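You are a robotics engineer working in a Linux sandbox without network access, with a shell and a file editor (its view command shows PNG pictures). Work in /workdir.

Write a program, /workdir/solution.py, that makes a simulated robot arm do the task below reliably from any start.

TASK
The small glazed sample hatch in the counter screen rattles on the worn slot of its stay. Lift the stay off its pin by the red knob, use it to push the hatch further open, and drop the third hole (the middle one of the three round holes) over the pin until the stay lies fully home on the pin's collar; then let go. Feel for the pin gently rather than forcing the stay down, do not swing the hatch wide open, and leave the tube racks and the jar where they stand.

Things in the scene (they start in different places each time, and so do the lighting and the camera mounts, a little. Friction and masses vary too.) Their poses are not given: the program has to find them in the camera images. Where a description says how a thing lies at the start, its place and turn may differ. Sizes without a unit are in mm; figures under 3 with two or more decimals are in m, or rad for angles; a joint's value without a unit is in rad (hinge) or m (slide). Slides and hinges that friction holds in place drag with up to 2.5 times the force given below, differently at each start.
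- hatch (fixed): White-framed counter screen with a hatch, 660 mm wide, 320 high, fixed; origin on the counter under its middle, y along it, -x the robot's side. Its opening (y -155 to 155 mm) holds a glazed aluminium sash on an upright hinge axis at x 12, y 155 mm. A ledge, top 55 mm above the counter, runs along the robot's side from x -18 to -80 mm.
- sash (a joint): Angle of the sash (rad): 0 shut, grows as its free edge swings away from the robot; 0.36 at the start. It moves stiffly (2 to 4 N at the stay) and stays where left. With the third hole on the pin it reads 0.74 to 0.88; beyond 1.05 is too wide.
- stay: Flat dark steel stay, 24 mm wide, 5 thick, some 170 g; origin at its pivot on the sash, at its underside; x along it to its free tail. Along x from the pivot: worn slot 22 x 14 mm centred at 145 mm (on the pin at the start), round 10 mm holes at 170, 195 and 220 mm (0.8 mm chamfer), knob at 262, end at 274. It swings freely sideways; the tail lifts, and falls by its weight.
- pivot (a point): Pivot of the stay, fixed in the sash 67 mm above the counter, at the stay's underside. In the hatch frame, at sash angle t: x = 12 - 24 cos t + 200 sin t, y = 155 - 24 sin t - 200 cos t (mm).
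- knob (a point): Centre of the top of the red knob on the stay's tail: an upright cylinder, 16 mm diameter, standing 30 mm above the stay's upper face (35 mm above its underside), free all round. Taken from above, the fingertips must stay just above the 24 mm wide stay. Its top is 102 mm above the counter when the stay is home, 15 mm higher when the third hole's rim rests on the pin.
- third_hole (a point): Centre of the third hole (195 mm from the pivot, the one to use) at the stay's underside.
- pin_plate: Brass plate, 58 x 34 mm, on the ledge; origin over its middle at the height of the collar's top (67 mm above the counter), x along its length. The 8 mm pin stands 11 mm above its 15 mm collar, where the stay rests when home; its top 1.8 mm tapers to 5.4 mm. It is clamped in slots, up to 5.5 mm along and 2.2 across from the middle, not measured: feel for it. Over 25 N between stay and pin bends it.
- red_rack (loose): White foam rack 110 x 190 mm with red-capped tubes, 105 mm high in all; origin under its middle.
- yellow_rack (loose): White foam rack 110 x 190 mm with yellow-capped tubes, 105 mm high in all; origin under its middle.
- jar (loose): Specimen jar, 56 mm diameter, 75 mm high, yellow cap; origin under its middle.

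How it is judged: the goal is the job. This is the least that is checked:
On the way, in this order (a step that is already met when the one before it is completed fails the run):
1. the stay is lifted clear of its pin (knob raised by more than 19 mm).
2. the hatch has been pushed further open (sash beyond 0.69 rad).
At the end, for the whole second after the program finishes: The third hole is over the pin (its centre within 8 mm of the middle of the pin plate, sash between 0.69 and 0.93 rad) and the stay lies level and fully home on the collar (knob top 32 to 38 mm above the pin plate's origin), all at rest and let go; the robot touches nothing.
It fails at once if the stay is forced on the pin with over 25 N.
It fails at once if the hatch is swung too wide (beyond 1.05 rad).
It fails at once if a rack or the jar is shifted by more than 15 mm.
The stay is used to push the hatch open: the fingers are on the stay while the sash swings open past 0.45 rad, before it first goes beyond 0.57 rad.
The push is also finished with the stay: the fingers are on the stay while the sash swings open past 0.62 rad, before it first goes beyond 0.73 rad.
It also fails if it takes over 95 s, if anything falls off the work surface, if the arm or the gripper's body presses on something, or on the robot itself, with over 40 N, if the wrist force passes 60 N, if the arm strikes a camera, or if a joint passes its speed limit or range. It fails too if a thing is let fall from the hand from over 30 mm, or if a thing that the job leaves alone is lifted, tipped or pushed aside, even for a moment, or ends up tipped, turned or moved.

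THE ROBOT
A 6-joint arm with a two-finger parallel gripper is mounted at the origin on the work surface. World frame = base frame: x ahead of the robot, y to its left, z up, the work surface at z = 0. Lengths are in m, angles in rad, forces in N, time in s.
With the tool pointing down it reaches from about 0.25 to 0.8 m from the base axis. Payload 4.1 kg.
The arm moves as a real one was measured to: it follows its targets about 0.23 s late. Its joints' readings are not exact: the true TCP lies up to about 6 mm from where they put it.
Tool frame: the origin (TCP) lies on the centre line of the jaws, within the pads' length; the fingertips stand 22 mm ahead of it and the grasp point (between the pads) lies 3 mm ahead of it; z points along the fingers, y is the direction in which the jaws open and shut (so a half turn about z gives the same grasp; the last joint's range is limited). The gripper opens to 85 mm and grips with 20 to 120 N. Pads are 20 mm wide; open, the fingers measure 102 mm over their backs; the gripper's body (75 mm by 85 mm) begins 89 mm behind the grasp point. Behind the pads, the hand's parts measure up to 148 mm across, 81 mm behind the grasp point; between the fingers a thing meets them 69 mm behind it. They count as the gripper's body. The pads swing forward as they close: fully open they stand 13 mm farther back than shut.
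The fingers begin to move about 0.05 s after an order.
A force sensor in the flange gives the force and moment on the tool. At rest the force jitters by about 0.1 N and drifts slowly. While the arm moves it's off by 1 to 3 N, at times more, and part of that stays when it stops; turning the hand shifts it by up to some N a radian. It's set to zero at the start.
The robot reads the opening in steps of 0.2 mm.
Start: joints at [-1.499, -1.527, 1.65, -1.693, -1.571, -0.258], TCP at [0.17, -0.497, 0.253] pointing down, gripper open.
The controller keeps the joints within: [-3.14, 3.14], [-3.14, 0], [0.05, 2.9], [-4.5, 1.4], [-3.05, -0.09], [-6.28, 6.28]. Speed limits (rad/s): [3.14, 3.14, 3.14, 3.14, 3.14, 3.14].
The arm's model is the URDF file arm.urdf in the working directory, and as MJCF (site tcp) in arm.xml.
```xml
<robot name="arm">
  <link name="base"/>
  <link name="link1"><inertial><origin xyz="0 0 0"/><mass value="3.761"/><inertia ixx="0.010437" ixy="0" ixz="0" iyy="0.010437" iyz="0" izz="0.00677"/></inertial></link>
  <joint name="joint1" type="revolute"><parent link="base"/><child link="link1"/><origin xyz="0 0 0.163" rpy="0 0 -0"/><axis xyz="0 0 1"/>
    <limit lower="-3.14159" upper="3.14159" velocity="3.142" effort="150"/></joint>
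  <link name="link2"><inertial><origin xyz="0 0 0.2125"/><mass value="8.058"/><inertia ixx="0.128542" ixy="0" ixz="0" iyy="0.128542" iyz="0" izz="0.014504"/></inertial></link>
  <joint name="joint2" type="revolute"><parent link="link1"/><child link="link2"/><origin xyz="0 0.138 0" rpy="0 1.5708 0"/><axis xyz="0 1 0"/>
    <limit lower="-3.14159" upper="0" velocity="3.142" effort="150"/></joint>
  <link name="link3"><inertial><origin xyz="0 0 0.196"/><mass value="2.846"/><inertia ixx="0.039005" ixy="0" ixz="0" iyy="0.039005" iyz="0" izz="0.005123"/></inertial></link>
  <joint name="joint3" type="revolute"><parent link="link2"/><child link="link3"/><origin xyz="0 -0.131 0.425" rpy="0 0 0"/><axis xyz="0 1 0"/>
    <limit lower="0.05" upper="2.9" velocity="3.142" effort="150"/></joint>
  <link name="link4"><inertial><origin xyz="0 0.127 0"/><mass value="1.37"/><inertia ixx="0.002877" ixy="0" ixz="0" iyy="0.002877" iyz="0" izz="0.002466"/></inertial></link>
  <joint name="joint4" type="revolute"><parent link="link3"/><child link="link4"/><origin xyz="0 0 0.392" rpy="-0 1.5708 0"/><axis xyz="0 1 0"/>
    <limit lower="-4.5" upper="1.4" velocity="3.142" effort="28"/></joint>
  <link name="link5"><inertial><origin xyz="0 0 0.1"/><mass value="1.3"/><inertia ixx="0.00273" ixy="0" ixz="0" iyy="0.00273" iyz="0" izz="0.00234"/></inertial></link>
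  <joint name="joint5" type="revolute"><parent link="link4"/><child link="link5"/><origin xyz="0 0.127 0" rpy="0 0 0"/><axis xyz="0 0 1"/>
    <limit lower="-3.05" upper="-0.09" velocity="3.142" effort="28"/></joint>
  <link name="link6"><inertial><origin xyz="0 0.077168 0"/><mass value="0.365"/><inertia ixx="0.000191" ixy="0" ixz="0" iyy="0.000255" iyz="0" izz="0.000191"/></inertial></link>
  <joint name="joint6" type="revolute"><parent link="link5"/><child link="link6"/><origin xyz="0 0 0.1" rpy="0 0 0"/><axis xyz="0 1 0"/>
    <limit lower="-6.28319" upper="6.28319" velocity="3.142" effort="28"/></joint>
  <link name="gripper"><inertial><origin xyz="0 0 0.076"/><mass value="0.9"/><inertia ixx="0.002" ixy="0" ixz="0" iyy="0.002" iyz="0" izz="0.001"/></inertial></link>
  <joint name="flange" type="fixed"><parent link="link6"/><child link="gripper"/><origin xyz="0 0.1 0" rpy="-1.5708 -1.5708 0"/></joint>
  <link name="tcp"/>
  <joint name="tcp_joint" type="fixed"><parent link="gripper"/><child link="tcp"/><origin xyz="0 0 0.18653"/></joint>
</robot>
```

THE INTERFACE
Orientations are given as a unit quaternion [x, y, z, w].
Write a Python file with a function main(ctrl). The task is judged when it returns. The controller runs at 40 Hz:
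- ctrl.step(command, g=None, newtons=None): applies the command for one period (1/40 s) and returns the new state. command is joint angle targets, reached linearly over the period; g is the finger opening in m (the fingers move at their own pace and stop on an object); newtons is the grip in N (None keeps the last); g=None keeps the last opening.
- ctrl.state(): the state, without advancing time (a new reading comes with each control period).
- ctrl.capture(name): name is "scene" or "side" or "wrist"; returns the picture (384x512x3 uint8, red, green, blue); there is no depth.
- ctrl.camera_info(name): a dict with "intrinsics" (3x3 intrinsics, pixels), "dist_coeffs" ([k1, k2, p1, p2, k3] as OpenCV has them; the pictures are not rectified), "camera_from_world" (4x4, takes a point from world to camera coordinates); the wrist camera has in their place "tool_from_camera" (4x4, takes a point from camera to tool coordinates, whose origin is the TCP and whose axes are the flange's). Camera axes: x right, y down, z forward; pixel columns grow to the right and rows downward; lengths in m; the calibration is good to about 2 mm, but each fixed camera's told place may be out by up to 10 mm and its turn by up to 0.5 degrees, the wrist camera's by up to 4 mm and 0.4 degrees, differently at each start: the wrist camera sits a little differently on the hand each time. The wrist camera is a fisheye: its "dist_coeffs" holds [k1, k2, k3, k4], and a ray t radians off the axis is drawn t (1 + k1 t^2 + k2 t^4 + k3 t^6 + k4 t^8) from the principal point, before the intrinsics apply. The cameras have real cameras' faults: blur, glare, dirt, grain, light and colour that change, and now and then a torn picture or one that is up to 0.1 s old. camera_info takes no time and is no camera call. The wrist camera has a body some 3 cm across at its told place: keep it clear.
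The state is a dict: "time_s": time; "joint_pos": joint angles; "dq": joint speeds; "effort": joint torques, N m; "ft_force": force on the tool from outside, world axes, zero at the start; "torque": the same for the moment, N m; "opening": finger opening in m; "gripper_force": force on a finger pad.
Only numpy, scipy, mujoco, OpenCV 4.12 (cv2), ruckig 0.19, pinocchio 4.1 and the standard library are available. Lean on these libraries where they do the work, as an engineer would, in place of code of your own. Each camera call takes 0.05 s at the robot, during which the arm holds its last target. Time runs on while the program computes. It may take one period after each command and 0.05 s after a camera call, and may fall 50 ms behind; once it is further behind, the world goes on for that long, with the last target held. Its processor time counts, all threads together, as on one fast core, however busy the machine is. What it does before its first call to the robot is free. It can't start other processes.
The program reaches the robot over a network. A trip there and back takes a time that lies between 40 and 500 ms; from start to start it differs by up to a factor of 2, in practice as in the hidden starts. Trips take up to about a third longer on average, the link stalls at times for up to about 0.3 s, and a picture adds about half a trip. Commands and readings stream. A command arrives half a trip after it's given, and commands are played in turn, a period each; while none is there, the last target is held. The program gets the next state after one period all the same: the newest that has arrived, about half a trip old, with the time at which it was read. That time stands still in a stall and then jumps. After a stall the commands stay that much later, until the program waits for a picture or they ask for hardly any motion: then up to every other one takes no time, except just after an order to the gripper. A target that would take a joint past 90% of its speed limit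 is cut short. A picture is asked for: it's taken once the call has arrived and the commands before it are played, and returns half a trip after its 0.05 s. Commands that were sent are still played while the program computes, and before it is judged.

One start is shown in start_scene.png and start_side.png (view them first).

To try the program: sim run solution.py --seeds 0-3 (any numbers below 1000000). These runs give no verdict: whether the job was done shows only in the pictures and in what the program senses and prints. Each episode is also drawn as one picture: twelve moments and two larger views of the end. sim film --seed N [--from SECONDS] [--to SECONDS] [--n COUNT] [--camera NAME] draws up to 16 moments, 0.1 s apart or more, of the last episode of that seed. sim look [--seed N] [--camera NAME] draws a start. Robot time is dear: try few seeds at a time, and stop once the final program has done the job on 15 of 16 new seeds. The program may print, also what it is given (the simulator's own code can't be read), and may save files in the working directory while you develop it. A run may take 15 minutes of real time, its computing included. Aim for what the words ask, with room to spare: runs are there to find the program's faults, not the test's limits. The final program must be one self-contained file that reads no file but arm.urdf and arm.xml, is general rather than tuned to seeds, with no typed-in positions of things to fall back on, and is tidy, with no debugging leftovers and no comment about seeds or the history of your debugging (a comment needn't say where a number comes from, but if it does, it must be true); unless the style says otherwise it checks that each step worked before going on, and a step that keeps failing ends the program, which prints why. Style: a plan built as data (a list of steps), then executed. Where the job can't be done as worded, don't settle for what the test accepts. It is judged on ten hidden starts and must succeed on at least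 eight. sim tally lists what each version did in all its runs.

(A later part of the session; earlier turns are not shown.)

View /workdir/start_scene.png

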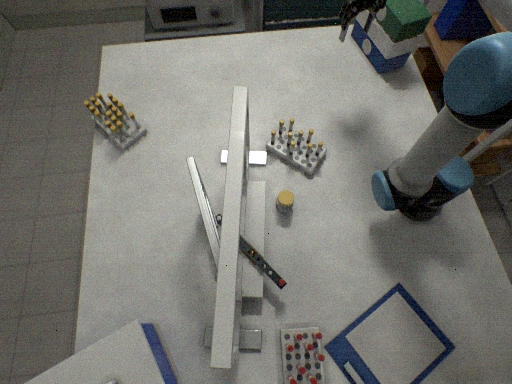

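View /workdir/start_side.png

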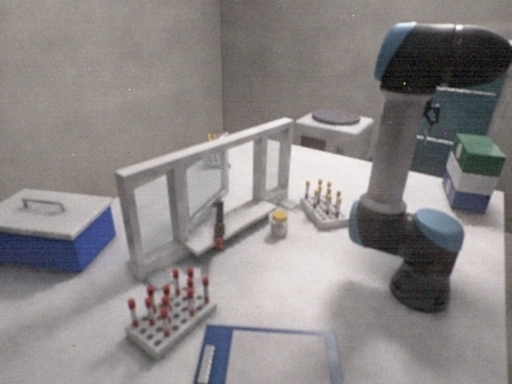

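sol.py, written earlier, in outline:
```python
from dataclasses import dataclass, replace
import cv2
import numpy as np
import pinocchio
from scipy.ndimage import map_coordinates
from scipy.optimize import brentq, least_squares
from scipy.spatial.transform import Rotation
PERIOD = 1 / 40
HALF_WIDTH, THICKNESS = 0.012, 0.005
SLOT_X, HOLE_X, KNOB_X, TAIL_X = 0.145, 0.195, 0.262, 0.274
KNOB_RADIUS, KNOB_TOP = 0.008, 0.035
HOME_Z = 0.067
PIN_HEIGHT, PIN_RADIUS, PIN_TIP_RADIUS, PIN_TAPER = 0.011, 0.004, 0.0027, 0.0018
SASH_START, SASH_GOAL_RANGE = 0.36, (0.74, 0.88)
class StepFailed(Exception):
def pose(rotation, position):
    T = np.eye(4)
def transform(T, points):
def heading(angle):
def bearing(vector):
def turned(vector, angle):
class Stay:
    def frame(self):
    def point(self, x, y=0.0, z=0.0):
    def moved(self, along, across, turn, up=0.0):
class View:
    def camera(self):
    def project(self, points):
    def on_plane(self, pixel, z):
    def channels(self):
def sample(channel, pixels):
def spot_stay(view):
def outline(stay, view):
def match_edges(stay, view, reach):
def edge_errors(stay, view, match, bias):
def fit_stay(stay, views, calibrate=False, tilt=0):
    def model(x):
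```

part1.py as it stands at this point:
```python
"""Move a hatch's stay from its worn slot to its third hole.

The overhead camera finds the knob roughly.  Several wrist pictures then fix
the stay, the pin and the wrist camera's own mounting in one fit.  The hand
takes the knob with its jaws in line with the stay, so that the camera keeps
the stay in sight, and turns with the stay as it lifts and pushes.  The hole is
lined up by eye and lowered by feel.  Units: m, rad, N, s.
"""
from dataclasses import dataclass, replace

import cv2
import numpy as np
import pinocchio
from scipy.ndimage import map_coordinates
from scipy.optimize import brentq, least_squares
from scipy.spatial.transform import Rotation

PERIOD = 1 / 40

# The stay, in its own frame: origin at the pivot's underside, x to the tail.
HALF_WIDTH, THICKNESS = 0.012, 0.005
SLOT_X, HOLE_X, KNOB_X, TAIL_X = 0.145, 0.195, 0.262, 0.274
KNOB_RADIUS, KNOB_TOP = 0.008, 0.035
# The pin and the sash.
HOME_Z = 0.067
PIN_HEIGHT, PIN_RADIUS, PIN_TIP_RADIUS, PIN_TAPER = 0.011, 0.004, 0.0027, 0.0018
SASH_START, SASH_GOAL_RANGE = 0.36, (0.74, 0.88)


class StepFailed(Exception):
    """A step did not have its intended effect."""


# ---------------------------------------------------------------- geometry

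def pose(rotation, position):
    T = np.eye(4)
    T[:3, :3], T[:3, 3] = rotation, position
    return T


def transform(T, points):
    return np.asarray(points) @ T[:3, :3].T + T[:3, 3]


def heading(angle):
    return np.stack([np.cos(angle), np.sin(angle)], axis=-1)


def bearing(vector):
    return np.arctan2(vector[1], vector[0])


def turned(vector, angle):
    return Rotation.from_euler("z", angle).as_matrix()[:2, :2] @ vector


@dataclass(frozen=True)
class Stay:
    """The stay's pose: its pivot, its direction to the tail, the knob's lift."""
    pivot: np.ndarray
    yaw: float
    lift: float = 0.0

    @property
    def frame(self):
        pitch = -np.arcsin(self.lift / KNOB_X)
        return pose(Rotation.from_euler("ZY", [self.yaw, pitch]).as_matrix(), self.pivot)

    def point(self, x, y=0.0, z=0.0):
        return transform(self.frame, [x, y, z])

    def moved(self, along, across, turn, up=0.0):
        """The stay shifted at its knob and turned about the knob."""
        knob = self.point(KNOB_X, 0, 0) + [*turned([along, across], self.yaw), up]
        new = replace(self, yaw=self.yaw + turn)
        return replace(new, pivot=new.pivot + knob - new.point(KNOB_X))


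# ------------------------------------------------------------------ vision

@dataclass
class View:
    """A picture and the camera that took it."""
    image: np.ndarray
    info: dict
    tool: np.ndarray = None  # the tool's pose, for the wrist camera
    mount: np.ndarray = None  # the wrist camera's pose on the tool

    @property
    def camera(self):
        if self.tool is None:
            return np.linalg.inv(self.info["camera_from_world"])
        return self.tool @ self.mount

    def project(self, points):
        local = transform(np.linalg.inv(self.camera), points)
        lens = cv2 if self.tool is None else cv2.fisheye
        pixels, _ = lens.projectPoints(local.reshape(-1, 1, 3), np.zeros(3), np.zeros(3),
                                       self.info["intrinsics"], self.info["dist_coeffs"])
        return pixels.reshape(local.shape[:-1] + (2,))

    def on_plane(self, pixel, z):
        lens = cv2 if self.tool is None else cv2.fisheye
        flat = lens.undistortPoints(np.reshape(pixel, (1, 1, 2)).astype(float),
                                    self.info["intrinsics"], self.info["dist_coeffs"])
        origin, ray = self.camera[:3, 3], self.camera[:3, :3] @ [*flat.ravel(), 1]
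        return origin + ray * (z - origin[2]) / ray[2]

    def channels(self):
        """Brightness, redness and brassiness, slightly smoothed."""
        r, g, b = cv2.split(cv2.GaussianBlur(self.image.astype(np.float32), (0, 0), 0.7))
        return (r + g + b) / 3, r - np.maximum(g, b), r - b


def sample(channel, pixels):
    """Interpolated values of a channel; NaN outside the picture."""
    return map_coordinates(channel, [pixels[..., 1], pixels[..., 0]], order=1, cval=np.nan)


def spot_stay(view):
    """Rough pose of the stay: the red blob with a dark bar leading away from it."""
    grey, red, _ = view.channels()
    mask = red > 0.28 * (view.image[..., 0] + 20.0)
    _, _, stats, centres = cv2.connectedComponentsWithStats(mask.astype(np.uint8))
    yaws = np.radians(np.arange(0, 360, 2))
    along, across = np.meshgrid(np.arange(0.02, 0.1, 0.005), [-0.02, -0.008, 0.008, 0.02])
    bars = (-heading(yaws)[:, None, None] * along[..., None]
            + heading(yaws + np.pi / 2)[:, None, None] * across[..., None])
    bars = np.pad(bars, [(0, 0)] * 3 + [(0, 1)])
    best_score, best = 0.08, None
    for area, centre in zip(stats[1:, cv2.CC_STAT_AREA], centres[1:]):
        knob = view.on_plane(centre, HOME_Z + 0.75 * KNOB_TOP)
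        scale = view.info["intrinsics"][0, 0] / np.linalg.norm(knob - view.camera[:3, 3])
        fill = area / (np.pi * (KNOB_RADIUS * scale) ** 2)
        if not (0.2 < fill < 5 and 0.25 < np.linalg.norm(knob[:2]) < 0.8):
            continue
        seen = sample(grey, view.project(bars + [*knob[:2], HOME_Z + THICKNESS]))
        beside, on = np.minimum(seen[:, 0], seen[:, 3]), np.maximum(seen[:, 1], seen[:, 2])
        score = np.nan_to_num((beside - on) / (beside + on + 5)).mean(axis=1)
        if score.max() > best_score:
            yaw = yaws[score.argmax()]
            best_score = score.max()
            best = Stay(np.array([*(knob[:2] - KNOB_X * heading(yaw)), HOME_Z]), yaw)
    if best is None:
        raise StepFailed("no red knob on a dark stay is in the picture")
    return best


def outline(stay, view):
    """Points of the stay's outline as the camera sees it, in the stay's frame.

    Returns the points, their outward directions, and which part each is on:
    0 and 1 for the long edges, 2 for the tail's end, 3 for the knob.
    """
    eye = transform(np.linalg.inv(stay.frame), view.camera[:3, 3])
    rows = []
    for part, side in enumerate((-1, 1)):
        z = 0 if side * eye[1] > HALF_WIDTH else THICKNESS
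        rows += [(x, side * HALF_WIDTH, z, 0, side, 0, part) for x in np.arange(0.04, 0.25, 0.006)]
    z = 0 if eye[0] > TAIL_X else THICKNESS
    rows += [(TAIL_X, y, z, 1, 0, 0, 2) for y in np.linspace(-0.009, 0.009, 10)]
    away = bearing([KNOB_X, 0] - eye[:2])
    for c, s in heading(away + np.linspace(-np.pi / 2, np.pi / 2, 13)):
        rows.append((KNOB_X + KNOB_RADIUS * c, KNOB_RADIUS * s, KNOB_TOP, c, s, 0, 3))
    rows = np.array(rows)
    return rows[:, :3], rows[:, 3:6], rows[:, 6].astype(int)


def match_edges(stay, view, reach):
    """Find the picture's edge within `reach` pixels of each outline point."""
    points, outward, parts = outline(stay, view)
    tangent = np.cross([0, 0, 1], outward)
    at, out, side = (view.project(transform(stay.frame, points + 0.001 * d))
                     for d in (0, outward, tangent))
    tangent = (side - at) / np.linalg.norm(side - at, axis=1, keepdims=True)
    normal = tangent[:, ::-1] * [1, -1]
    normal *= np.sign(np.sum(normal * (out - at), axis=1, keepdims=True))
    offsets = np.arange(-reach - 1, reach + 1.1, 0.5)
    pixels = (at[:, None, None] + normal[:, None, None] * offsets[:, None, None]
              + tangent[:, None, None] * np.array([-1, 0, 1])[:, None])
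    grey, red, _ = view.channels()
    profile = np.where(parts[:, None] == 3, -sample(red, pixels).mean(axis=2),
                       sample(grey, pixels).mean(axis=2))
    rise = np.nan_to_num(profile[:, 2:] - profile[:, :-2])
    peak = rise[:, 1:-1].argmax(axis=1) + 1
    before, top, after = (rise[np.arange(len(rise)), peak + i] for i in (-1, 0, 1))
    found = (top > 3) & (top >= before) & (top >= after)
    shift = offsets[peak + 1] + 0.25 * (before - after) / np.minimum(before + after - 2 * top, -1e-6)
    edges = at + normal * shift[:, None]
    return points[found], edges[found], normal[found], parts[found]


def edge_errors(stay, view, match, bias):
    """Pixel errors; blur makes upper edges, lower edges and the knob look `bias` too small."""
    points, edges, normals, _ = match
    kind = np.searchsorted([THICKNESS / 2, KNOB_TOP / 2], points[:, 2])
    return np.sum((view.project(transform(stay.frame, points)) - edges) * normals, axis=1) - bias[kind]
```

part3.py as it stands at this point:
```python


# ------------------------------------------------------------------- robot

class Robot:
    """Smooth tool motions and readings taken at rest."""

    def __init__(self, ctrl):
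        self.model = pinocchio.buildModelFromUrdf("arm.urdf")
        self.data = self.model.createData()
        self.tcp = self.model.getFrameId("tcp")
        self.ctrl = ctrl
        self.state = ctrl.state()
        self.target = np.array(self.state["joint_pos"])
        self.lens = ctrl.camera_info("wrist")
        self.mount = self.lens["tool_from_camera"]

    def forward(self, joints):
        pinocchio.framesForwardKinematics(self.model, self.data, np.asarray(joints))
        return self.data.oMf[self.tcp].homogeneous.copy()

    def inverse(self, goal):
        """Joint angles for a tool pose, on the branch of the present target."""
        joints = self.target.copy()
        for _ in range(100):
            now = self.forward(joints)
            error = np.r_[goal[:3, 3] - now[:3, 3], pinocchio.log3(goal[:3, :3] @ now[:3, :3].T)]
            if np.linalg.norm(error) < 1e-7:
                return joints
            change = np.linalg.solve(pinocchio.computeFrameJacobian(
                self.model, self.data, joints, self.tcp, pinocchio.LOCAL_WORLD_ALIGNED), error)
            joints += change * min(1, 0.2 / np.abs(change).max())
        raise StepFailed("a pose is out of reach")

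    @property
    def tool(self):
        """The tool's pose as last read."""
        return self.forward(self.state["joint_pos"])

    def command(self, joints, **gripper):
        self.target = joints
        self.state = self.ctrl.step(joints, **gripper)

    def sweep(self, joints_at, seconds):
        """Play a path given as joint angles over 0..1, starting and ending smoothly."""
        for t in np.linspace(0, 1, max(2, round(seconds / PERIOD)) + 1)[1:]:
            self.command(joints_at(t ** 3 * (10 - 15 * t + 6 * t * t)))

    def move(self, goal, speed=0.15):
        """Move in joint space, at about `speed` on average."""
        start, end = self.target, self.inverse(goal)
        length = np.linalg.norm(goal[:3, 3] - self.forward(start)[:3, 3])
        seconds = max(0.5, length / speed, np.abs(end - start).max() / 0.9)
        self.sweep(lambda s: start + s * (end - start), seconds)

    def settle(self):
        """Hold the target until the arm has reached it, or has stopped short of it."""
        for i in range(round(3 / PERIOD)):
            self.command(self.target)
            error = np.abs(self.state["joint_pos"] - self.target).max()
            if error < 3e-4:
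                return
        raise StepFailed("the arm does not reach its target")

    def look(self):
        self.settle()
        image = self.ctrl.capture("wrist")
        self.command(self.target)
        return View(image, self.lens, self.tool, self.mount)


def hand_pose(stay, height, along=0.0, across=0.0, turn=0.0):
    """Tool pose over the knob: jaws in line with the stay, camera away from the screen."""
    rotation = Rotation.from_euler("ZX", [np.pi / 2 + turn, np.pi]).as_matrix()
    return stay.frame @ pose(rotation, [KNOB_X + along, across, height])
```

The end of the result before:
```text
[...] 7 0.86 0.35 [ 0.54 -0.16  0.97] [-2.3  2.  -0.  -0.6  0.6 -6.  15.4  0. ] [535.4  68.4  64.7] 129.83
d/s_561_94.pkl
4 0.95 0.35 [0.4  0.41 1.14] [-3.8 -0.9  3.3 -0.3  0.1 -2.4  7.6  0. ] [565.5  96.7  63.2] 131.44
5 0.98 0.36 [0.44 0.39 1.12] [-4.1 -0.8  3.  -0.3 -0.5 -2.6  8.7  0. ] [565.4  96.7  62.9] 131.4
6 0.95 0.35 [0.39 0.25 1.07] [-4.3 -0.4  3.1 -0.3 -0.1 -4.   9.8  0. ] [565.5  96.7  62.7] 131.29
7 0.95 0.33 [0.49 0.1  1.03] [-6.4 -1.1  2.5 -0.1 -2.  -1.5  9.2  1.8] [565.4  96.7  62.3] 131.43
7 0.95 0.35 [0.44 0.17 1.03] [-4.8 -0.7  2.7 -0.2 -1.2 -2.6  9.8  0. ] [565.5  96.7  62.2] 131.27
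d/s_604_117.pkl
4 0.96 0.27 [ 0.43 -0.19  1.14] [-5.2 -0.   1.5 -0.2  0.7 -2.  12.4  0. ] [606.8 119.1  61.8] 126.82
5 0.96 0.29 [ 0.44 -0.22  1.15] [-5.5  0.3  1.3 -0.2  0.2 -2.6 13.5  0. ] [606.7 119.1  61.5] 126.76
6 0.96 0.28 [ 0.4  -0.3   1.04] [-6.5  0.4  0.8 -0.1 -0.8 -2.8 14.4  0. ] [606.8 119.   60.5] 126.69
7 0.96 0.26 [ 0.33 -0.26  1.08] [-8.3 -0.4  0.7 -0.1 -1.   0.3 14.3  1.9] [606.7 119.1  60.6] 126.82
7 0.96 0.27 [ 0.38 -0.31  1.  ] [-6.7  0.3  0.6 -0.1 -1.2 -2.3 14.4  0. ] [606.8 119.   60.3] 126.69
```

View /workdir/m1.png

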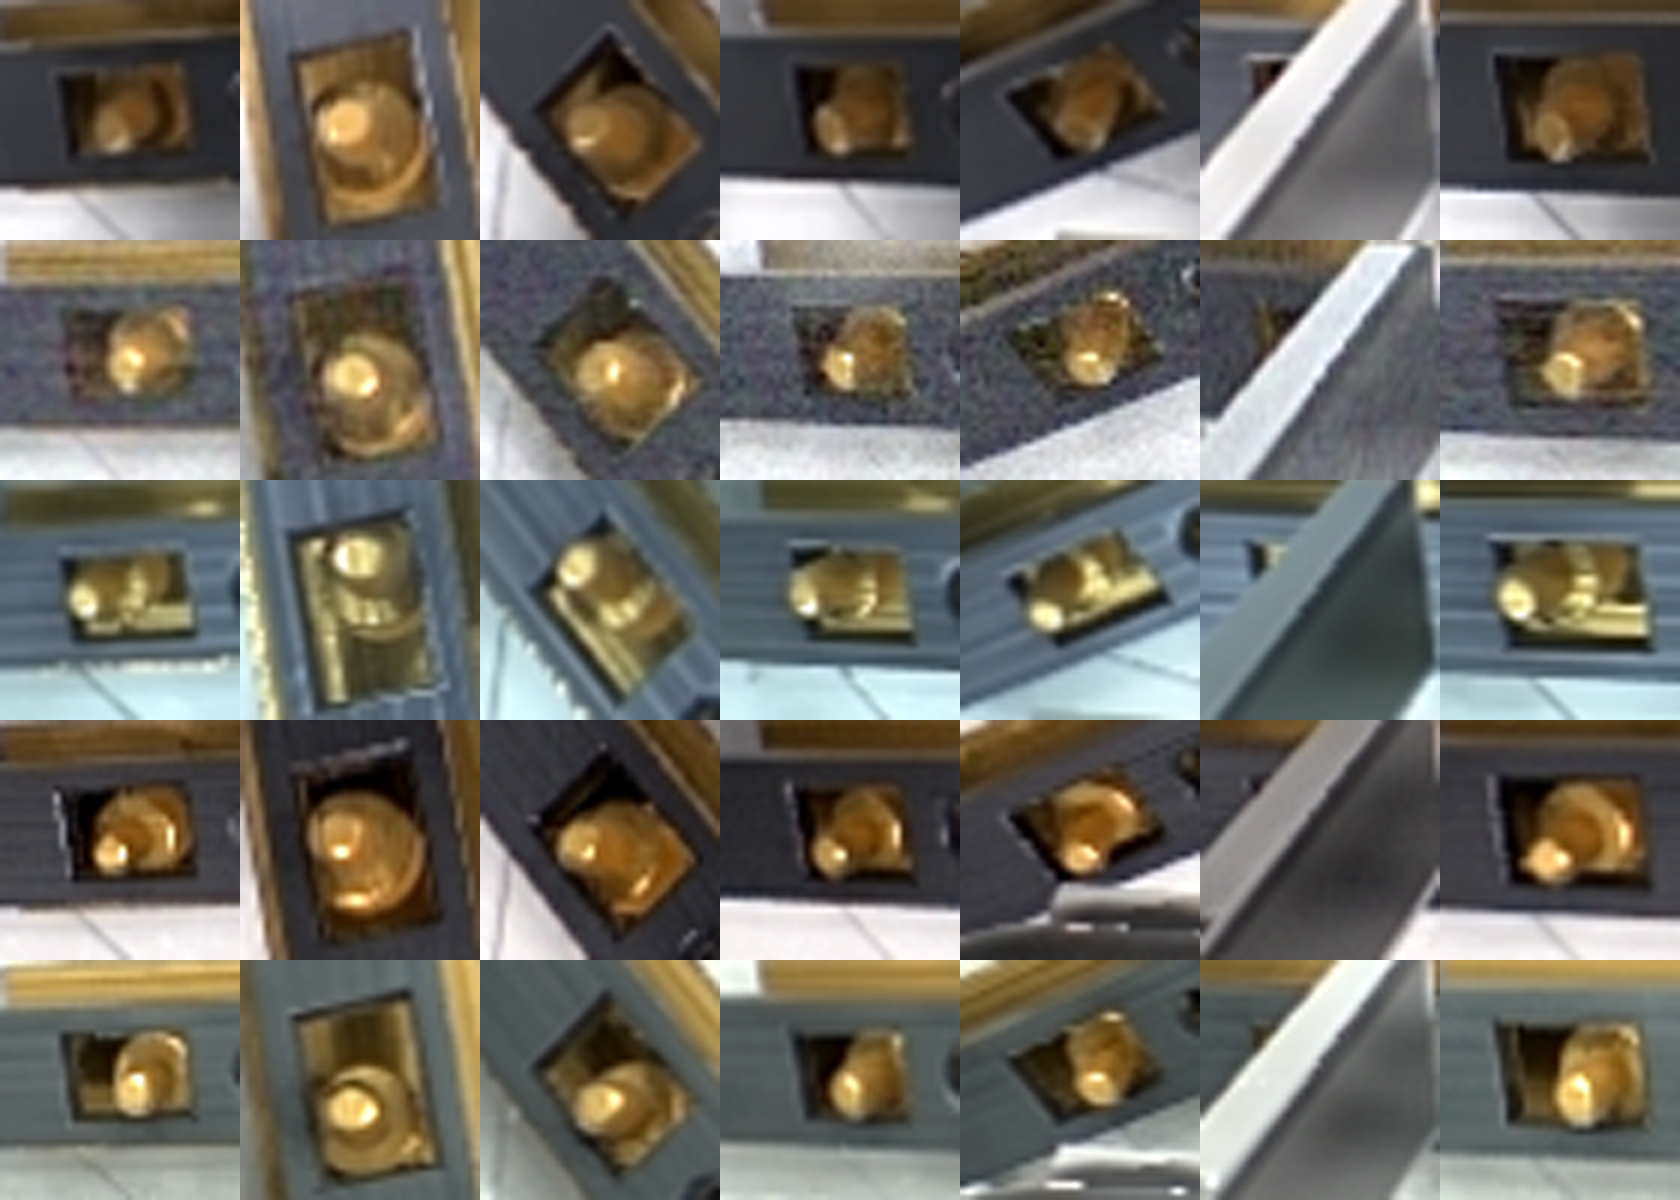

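```bash
cd /workdir; cat >> part2.py <<'E'


def find_pin(stay, views, around):
    """The pin's bright flat top near stay coordinate `around`: its position and contrast."""
    grid = np.stack(np.meshgrid(around + np.arange(-0.009, 0.0091, 0.00025),
                                np.arange(-0.0045, 0.0046, 0.00025), PIN_HEIGHT), -1).reshape(-1, 3)
    ring = np.pad(heading(np.linspace(0, 2 * np.pi, 16, endpoint=False)), [(0, 0), (0, 1)])
    score = np.zeros(len(grid))
    for view in views:
        grey, _, brass = view.channels()
        inside, outside = (
            sample(grey + 0.5 * brass, view.project(transform(stay.frame, grid[:, None] + radius * ring)))
            for radius in (PIN_TIP_RADIUS - 0.0008, PIN_TIP_RADIUS + 0.0008))
        contrast = np.nan_to_num((inside - outside) / (inside + outside + 10))
        score += np.tanh(contrast / 0.15).mean(axis=1) / len(views)
    return grid[score.argmax()], score.max()
E
cat part1.py part2.py > sol.py
cat > t.py <<'E'
from sol import *
import pickle,glob,time
np.set_printoptions(linewidth=200,suppress=True)
L=[]
for f in sorted(glob.glob('d/s_*')):
    V=[View(**v) for v in pickle.load(open(f,'rb'))]
    s0=spot_stay(V[0]); s0,_=fit_stay(s0,V[:1]); print(f)
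    s,W=fit_stay(s0,[V[i] for i in (0,1,2,3,4,6)],True,0.002)
    t=time.time(); p,sc=find_pin(s,W,SLOT_X); print(p*1000,sc,time.time()-t)
    row=[]
    for w in W:
        pp,sc=find_pin(s,[w],SLOT_X); s1,_=fit_stay(s,[w])
        print('  ',((pp-p)*1000).round(2),sc.round(2),(transform(np.linalg.inv(s.frame),s1.point(HOLE_X))*1000).round(2),np.degrees(s1.yaw-s.yaw).round(2))
        c=w.project(s.point(*p)); im=cv2.getRectSubPix(w.image[...,::-1].copy(),(41,41),tuple(c))
        im=cv2.resize((255*(im/np.percentile(im,99.7)).clip(0,1)).astype(np.uint8),None,fx=6,fy=6,interpolation=cv2.INTER_CUBIC)
        for a in np.linspace(0,6.28,13):
            cv2.circle(im,tuple(np.round((w.project(s.point(*(p+[.0027*np.cos(a),.0027*np.sin(a),0])))-c)*6+122.5).astype(int)),1,(0,255,0),-1)
        row.append(im)
    L.append(np.hstack(row))
cv2.imwrite('m1.png',np.vstack(L))
E
python3 t.py
```

View /workdir/m1.png

```text
d/s_462_-52.pkl
6 0.95 0.35 [1.13 0.28 1.55] [-2.9 -0.  -0.3 -0.6 -3.6 -3.1 10.6  3.7] [462.3 -52.9  67.8] 138.35
[145.25  -2.    11.  ] 0.667078047990799 0.06771016120910645
   [-1.  0.  0.] 0.71 [194.63   0.02   0.01] -0.06
   [0.5 0.5 0. ] 0.85 [194.78  -0.04   0.  ] -0.11
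   [0.5 0.5 0. ] 0.7 [194.92   0.23   0.  ] 0.0
   [-0.5   0.75  0.  ] 0.69 [195.45   0.47  -0.01] 0.07
   [ 1.5 -0.5  0. ] 0.58 [195.02  -0.4   -0.  ] 0.23
   [-0.75  0.5   0.  ] 0.74 [195.    -0.17  -0.  ] 0.07
d/s_515_31.pkl
6 0.93 0.34 [0.66 0.22 1.5 ] [-1.8 -1.5 -0.4 -0.8 -0.8  0.  13.8  2.4] [515.8  30.5  67.6] 133.46
[147.5   -0.25  11.  ] 0.7875019162893295 0.06322050094604492
   [0.  0.5 0. ] 0.75 [194.71   0.15   0.  ] -0.08
   [-0.25 -0.25  0.  ] 0.9 [194.75  -0.02   0.  ] -0.02
   [0.  0.5 0. ] 0.73 [194.86   0.34   0.  ] 0.04
   [0. 0. 0.] 0.85 [195.27   0.84  -0.  ] -0.08
   [0.   0.25 0.  ] 0.76 [195.37  -0.81  -0.  ] 0.16
   [-0.25 -0.25  0.  ] 0.84 [195.2   -0.58  -0.  ] -0.06
d/s_535_68.pkl
6 0.89 0.34 [1.03 0.3  1.25] [-7.8  0.9  0.  -0.2  0.7 -2.7 15.1  6.4] [535.2  68.9  65.5] 130.35
[138.75   1.5   11.  ] 0.9119074493646622 0.07019996643066406
   [-0.25  0.    0.  ] 0.92 [195.15   0.26  -0.  ] -0.05
   [0.75 0.   0.  ] 0.95 [195.02  -0.4   -0.  ] 0.26
   [0.5 0.  0. ] 0.95 [195.01   0.13  -0.  ] -0.06
   [-0.5  0.   0. ] 0.83 [195.12   0.34  -0.  ] -0.1
   [-0.5  -0.25  0.  ] 0.94 [194.95   1.08   0.  ] -0.11
   [-0.25 -0.25  0.  ] 0.96 [195.05  -0.04  -0.  ] -0.01
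d/s_561_94.pkl
6 0.97 0.34 [0.52 0.22 1.04] [-6.4 -1.1  2.4 -0.1 -2.3 -1.6  9.1  1.8] [565.4  96.7  62.3] 131.47
[144.5   -1.75  11.  ] 0.894544705748558 0.07129502296447754
   [-0.25  0.    0.  ] 0.94 [195.1    0.13  -0.  ] -0.06
   [0. 0. 0.] 0.81 [195.     0.04   0.  ] -0.08
   [ 0.   -0.25  0.  ] 0.86 [194.95  -0.03   0.  ] 0.13
   [-0.25  0.    0.  ] 0.91 [193.9    1.91   0.01] -3.5
   [0. 0. 0.] 0.91 [195.26   0.75  -0.  ] -0.27
   [-0.25 -0.25  0.  ] 0.95 [195.12   0.02  -0.  ] -0.01
d/s_604_117.pkl
6 0.95 0.27 [ 0.35 -0.23  1.08] [-8.1 -0.4  0.7 -0.1 -0.9  0.4 14.   1.8] [606.7 119.1  60.7] 126.85
[148.75  -1.25  11.  ] 0.8562571853399277 0.06931328773498535
   [0. 0. 0.] 0.82 [195.15   0.05  -0.  ] -0.03
   [0.25 0.   0.  ] 0.95 [194.88  -0.03   0.  ] 0.05
   [0.25 0.   0.  ] 0.86 [194.95  -0.04   0.  ] 0.04
   [0.   0.25 0.  ] 0.85 [194.84   0.08   0.  ] -0.01
   [-0.25  0.5   0.  ] 0.85 [195.12   0.35  -0.  ] -0.08
   [0. 0. 0.] 0.86 [195.06  -0.02  -0.  ] -0.01
```

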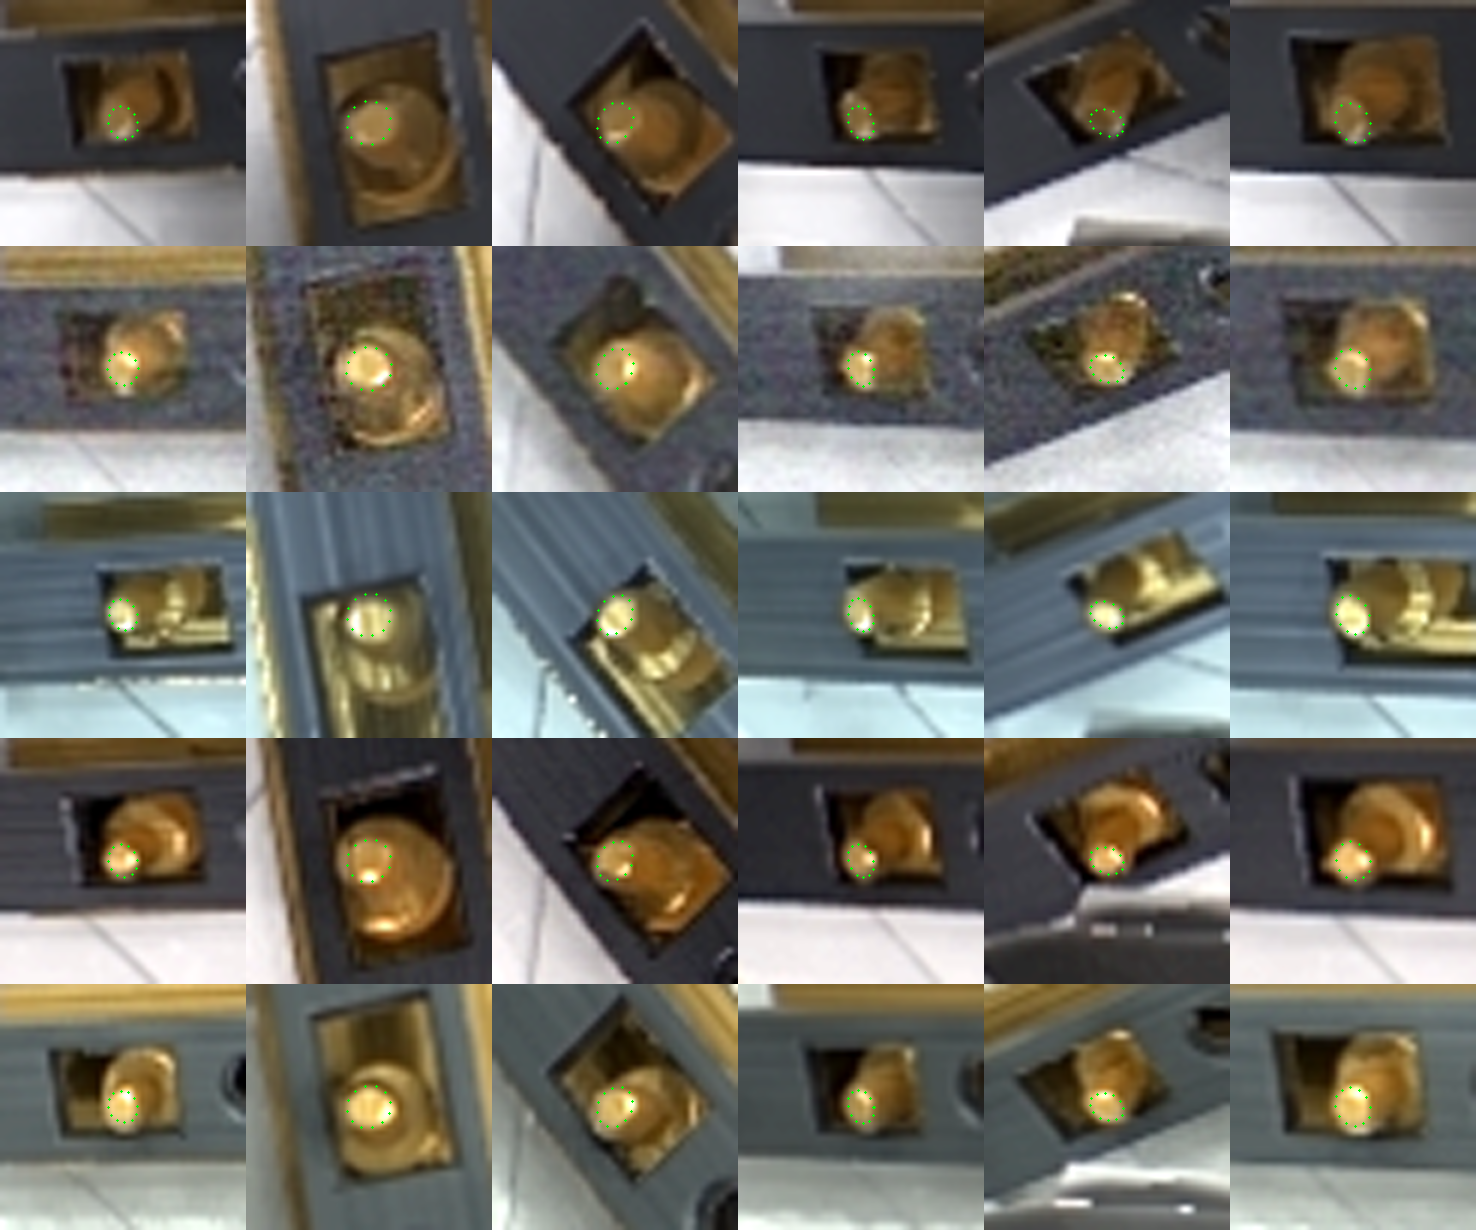

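```bash
cd /workdir; python3 - <<'E'
p1=open('part1.py').read()
p1=p1.replace('''PIN_HEIGHT, PIN_RADIUS, PIN_TIP_RADIUS, PIN_TAPER = 0.011, 0.004, 0.0027, 0.0018
SASH_START, SASH_GOAL_RANGE = 0.36, (0.74, 0.88)
''','''PIN_HEIGHT, PIN_TIP_RADIUS = 0.011, 0.0027
SASH_START, SASH_GOAL_RANGE = 0.36, (0.74, 0.88)
ON_PIN_LIFT = PIN_HEIGHT * KNOB_X / HOLE_X  # of the knob, when the stay rests on the pin's top

# The handling.
TRAVEL_Z = 0.40  # the fingertips pass over the screen
GRASP_HEIGHT = 0.034  # TCP over the stay's underside: the fingertips are 7 mm above the stay
READY_OPENING, GRIP_FORCE = 0.04, 30
CARRY_LIFT = 0.027
TOUCH_FORCE = 3.0
''')
p1=p1.replace('''# ------------------------------------------------------------------ vision
''','''def pivot_travel(sash):
    """How far the pivot has moved from its start at a sash angle, in the hatch's frame."""
    arm = np.array([-0.024, -0.2])
    return turned(arm, sash) - turned(arm, SASH_START)


def stay_angle_at_start():
    """The stay's direction in the hatch's frame, as its hole spacing and sash angles imply."""
    travel = pivot_travel(np.mean(SASH_GOAL_RANGE))
    chord = np.linalg.norm(travel)
    return bearing(travel) + np.arccos((SLOT_X ** 2 + chord ** 2 - HOLE_X ** 2) / (2 * SLOT_X * chord))


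@dataclass(frozen=True)
class Hatch:
    """The hatch, given by where the pivot started and how the screen is turned."""
    start: np.ndarray
    yaw: float

    def pivot(self, sash):
        return self.start + [*turned(pivot_travel(sash), self.yaw), 0]

    def sash(self, pivot):
        chord = np.linalg.norm((pivot - self.start)[:2])
        return SASH_START + 2 * np.arcsin(chord / (2 * np.hypot(0.024, 0.2)))

    def through(self, pivot):
        """The hatch turned so that the pivot's arc passes through `pivot`."""
        return replace(self, yaw=bearing(pivot - self.start) - bearing(pivot_travel(self.sash(pivot))))

    def stay_over(self, spot, lift):
        """The stay's pose that would bring its third hole down on `spot`."""
        sash = brentq(lambda t: np.linalg.norm((spot - self.pivot(t))[:2]) - HOLE_X, SASH_START, 1.5)
        if not SASH_GOAL_RANGE[0] - 0.05 < sash < SASH_GOAL_RANGE[1] + 0.05:
            raise StepFailed(f"the pin as found would need a sash angle of {sash:.2f} rad")
        return Stay(self.pivot(sash), bearing(spot - self.pivot(sash)) % (2 * np.pi), lift)


# ------------------------------------------------------------------ vision
''')
p2='''

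def fit_stay(stay, views, reaches, bias=None):
    """Fit the stay's outline to wrist pictures; returns the stay, the views, the edge bias.

    Without a `bias`, that is fitted too, along with the stay's height and the
    camera's mounting; this takes pictures from several places and hand turns.
    """
    spread = np.array([0.02, 0.02, 0.2])
    if bias is None:
        spread = np.r_[spread, 0.003, 3 * [0.002], 3 * [0.004], 3 * [1.0]]

    def model(x):
        x = x * spread
        if bias is not None:
            return stay.moved(*x), views, bias
        change = pose(Rotation.from_rotvec(x[7:10]).as_matrix(), x[4:7])
        return stay.moved(*x[:4]), [replace(v, mount=v.mount @ change) for v in views], x[10:]

    def errors(x):
        fitted, seen, blur = model(x)
        return [edge_errors(fitted, v, m, blur) for v, m in zip(seen, matches)]

    x = np.zeros(len(spread))
    for reach in reaches:
        fitted, seen, _ = model(x)
        matches = [match_edges(fitted, v, reach) for v in seen]
        x = least_squares(lambda x: np.concatenate(errors(x) + [0.7 * x]), x,
                          loss="cauchy", f_scale=reach / 4, max_nfev=15).x
    agreeing = np.mean([np.bincount(m[3][np.abs(e) < 1], minlength=4)
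                        for e, m in zip(errors(x), matches)], axis=0)
    print("fit",agreeing,(x*spread*1000).round(1)) #DBG
    if agreeing[:2].sum() < 30 or agreeing[2:].sum() < 4:
        raise StepFailed("the stay's outline does not fit the picture")
    return model(x)
'''
old=open('part2.py').read(); p2+=old[old.index('\n\ndef find_pin'):]
p3=open('part3.py').read()
a=p3.index('    def settle'); b=p3.index('    def look')
p3=p3[:a]+'''    def settle(self):
        """Hold the target until the arm is there, or as near as its load lets it come."""
        for waited in np.arange(0, 4, PERIOD):
            self.command(self.target)
            error = np.abs(self.state["joint_pos"] - self.target).max()
            if error < (3e-4 if waited < 1.5 else 3e-3):
                return
        raise StepFailed("the arm does not reach its target")

    def force(self, seconds=0.25):
        """The mean force on the tool over a pause."""
        readings = []
        for _ in range(round(seconds / PERIOD)):
            self.command(self.target)
            readings.append(self.state["ft_force"])
        return np.mean(readings, axis=0)

    def set_jaws(self, opening):
        """Order an opening and wait until the fingers stand still; returns where."""
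        self.command(self.target, g=opening, newtons=GRIP_FORCE)
        openings = []
        for _ in range(round(3 / PERIOD)):
            self.command(self.target)
            openings.append(self.state["opening"])
            there = abs(openings[-1] - opening) < 0.002 or self.state["gripper_force"] > GRIP_FORCE / 2
            if there and len(openings) > 12 and np.ptp(openings[-12:]) < 0.0003:
                break
        return openings[-1]

'''+p3[b:]
p3=p3.replace('''    def sweep(self, joints_at, seconds):
        """Play a path given as joint angles over 0..1, starting and ending smoothly."""
        for t in np.linspace(0, 1, max(2, round(seconds / PERIOD)) + 1)[1:]:
            self.command(joints_at(t ** 3 * (10 - 15 * t + 6 * t * t)))
''','''    def sweep(self, joints_at, seconds, limit=np.inf):
        """Play a path given as joint angles over 0..1, starting and ending smoothly.

        Stops if the force on the tool changes by more than `limit`.
        """
        before = self.state["ft_force"]
        for t in np.linspace(0, 1, max(2, round(seconds / PERIOD)) + 1)[1:]:
            self.command(joints_at(t ** 3 * (10 - 15 * t + 6 * t * t)))
            if np.linalg.norm(self.state["ft_force"] - before) > limit:
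                self.command(np.array(self.state["joint_pos"]))
                raise StepFailed(f"the hand met more than {limit} N on its way")
''').replace("def move(self, goal, speed=0.15):","def move(self, goal, speed=0.15, limit=np.inf):").replace("(end - start), seconds)","(end - start), seconds, limit)")
p4='''

# ------------------------------------------------------------------- steps

class Job:
    """The steps of the task, and what they have learnt so far."""

    def __init__(self, ctrl):
        self.robot = Robot(ctrl)
        self.stay = None  # latest pose of the stay
        self.bias = np.array([0.5, 0.0, 1.2])  # pixels, see edge_errors
        self.pin_on_stay = None  # the pin's top in the frame of the untouched stay
        self.pin = None  # the same in the world
        self.hatch = None
        self.grip = None  # the tool's pose in the frame of the held stay

    def observe(self, reaches=(5, 3, 2)):
        """Update the stay's pose from a new wrist picture."""
        view = self.robot.look()
        self.stay, _, _ = fit_stay(self.stay, [view], reaches, self.bias)
        self.grip = np.linalg.inv(self.stay.frame) @ view.tool
        return view

    def carry(self, goal, seconds, limit=18):
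        """Take the held stay to `goal`, its pivot following the sash's arc."""
        start, hatch = self.stay, self.hatch
        first, last = hatch.sash(start.pivot), hatch.sash(goal.pivot)
        offsets = start.pivot - hatch.pivot(first), goal.pivot - hatch.pivot(last)

        def joints_at(s):
            pivot = hatch.pivot(first + s * (last - first)) + (1 - s) * offsets[0] + s * offsets[1]
            self.stay = Stay(pivot, start.yaw + s * (goal.yaw - start.yaw),
                             start.lift + s * (goal.lift - start.lift))
            return self.robot.inverse(self.stay.frame @ self.grip)

        self.robot.sweep(joints_at, seconds, limit)

    def check_hold(self):
        if abs(self.robot.state["opening"] - 2 * KNOB_RADIUS) > 0.003:
            raise StepFailed("the knob is not between the fingers")

    def spot(self):
        ctrl = self.robot.ctrl
        self.stay = spot_stay(View(ctrl.capture("scene"), ctrl.camera_info("scene")))

    def approach(self):
        raised = self.robot.tool
        raised[2, 3] = TRAVEL_Z
        self.robot.move(raised, 0.2)
        self.robot.move(hand_pose(self.stay, TRAVEL_Z - HOME_Z, along=0.03), 0.3)
        self.robot.move(hand_pose(self.stay, 0.14), 0.18)

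    def find_stay(self):
        view = self.robot.look()
        stay, _, _ = fit_stay(spot_stay(view), [view], (10, 5, 3, 2), self.bias)
        if np.linalg.norm(stay.point(KNOB_X) - self.stay.point(KNOB_X)) > 0.05:
            raise StepFailed("the two cameras disagree about the knob")
        self.stay = stay

    def survey(self, viewpoints):
        views = []
        for viewpoint in viewpoints:
            self.robot.move(hand_pose(self.stay, **viewpoint))
            views.append(self.robot.look())
        stay, views, bias = fit_stay(self.stay, views, (10, 5, 2))
        self.pin_on_stay, contrast = find_pin(stay, views, SLOT_X)
        print("pin",self.pin_on_stay*1000,contrast) #DBG
        if contrast < 0.35:
            raise StepFailed("the pin is not to be seen in the slot")
        self.stay, self.bias, self.robot.mount = stay, bias, views[0].mount

    def reach_knob(self):
        robot = self.robot
        robot.command(robot.target, g=READY_OPENING)
        robot.move(hand_pose(self.stay, GRASP_HEIGHT + 0.03))
        robot.settle()
        robot.move(hand_pose(self.stay, GRASP_HEIGHT), 0.025, limit=10)
        self.observe()
        self.pin = self.stay.point(*self.pin_on_stay)
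        self.hatch = Hatch(self.stay.pivot, self.stay.yaw - stay_angle_at_start())
        print("grip",self.grip[:3,3]*1000) #DBG
        if np.hypot(self.grip[0, 3] - KNOB_X, self.grip[1, 3]) > 0.003:
            raise StepFailed("the hand is not centred on the knob")
        robot.move(hand_pose(self.stay, GRASP_HEIGHT))
        robot.settle()

    def grasp(self):
        self.robot.set_jaws(0)
        self.check_hold()
        self.observe()
        print("grip",self.grip[:3,3]*1000,self.robot.state) #DBG

    def lift(self):
        self.carry(replace(self.stay, lift=CARRY_LIFT), 2, limit=12)
        self.observe()
        self.check_hold()
        print("grip",self.grip[:3,3]*1000) #DBG

    def push(self):
        self.carry(self.hatch.stay_over(self.pin, CARRY_LIFT), 4.5, limit=22)
        self.carry(replace(self.stay, lift=ON_PIN_LIFT + 0.005), 0.8)
        self.check_hold()

    def line_up(self):
        for _ in range(3):
            self.observe((8, 5, 3, 2))
            y0=self.hatch.yaw #DBG
            self.hatch = self.hatch.through(self.stay.pivot)
            miss = np.linalg.norm((replace(self.stay, lift=0).point(HOLE_X) - self.pin)[:2])
            print("miss",miss*1000,"dyaw",np.degrees(self.hatch.yaw-y0)%360,"sash",self.hatch.sash(self.stay.pivot),"grip",self.grip[:3,3]*1000) #DBG
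            if miss < 0.0005:
                return
            self.carry(self.hatch.stay_over(self.pin, self.stay.lift), 0.8)
        if miss > 0.0015:
            raise StepFailed("the third hole does not come over the pin")

    def release(self):
        if self.robot.set_jaws(READY_OPENING) < READY_OPENING - 0.003:
            raise StepFailed("the fingers do not open")
        self.robot.move(hand_pose(self.stay, 0.08), 0.05)

    def verify(self):
        view = self.observe()
        pin, contrast = find_pin(self.stay, [view], HOLE_X)
        print("final pin",pin*1000,contrast) #DBG


SURVEY_VIEWPOINTS = [
    dict(height=0.085, turn=1.4),
    dict(height=0.085, along=0.05, turn=0.9),
    dict(height=0.09, along=0.06, across=-0.02),
    dict(height=0.13, along=-0.02, across=0.02, turn=-0.2),
    dict(height=0.07),
]
'''
open('solution.py','w').write(p1+p2+p3+p4)
E
cat > harness.py <<'E'

import pickle
class Rec:
    def __init__(s,c): s.c=c; s.log=[]; s.im=[]; s.marks=[]
    def state(s): return s.c.state()
    def camera_info(s,n): return s.c.camera_info(n)
    def step(s,q,**k):
        r=s.c.step(q,**k); s.log.append((np.array(q),r)); return r
    def capture(s,n):
        r=s.c.capture(n); s.im.append((n,len(s.log),r)); return r
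    def save(s,tag):
        info={n:s.c.camera_info(n) for n in ("scene","wrist")}
        q=s.log[-1][0]
        name=f"d/{tag}_{abs(int(q[0]*1000))}_{abs(int(q[1]*1000))}.pkl"; print(name)
        pickle.dump(dict(log=s.log,im=s.im,marks=s.marks,info=info),open(name,"wb"))
E
cat > e1.py <<'E'
def main(ctrl):
    np.set_printoptions(precision=3,suppress=True,linewidth=200)
    c=Rec(ctrl); J=Job(c); R=J.robot
    try:
        for n in "spot approach find_stay survey reach_knob grasp lift push line_up".split():
            c.marks.append((n,len(c.log)))
            getattr(J,n)(*([SURVEY_VIEWPOINTS] if n=="survey" else [])); print(n,R.state["time_s"])
        for off,lo in (((0.005,0),0.010),((0.002,0),0.008),((0,0.002),0.008),((0,0),-0.003)):
            J.carry(J.hatch.stay_over(J.pin+[*turned(off,J.stay.yaw),0],0.017),0.8); R.settle(); f0=R.force()
            c.marks.append((str(off),len(c.log)))
            s=J.stay
            while s.lift>lo:
                s=replace(s,lift=s.lift-PERIOD*(0.001 if s.lift>0.009 or s.lift<0.002 else 0.003)); R.command(R.inverse(s.frame@J.grip))
                if np.linalg.norm(R.state["ft_force"]-f0)>4: break
            J.stay=s; c.marks.append(("stop",len(c.log)))
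            if lo>0: J.carry(replace(s,lift=0.017),0.3,99)
            else: J.carry(replace(s,lift=s.lift+0.0007),0.1,99); R.force(1)
            print(off,s.lift,R.state["time_s"])
        c.marks.append(("rel",len(c.log)))
        J.stay=replace(J.stay,lift=0); J.release(); J.verify()
    finally: c.save("e")
E
cat solution.py harness.py e1.py > p3.py; sim run p3.py --seeds 8
```

```text
seed 8: stopped at 6.30 s: the program stopped with an error, or used up its computing time (6.3 s, 0.07 s of it while the program computed)
  peaks (forces smoothed over 0.04 s; joint_speed as a share of its limit): {'wrist_N': 1.94, 'joint_speed': 0.51}
  printed:
    Traceback (most recent call last):
      File "/workdir/p3.py", line 553, in main
        getattr(J,n)(*([SURVEY_VIEWPOINTS] if n=="survey" else [])); print(n,R.state["time_s"])
        ~~~~~~~~~~~~^^^^^^^^^^^^^^^^^^^^^^^^^^^^^^^^^^^^^^^^^^^^^^^
      File "/workdir/p3.py", line 452, in find_stay
        stay, _, _ = fit_stay(spot_stay(view), [view], (10, 5, 3, 2), self.bias)
                     ~~~~~~~~^^^^^^^^^^^^^^^^^^^^^^^^^^^^^^^^^^^^^^^^^^^^^^^^^^^
      File "/workdir/p3.py", line 278, in fit_stay
        raise StepFailed("the stay's outline does not fit the picture")
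    program.StepFailed: the stay's outline does not fit the picture
    spot 0.0
    approach 4.825
    fit [ 7.  2. 10. 13.] [-0.2 -1.1 -5.4]
    d/e_124_1606.pkl
seed 8 drawn, picture: /workdir/pics/film_9_8.png
1 run
```

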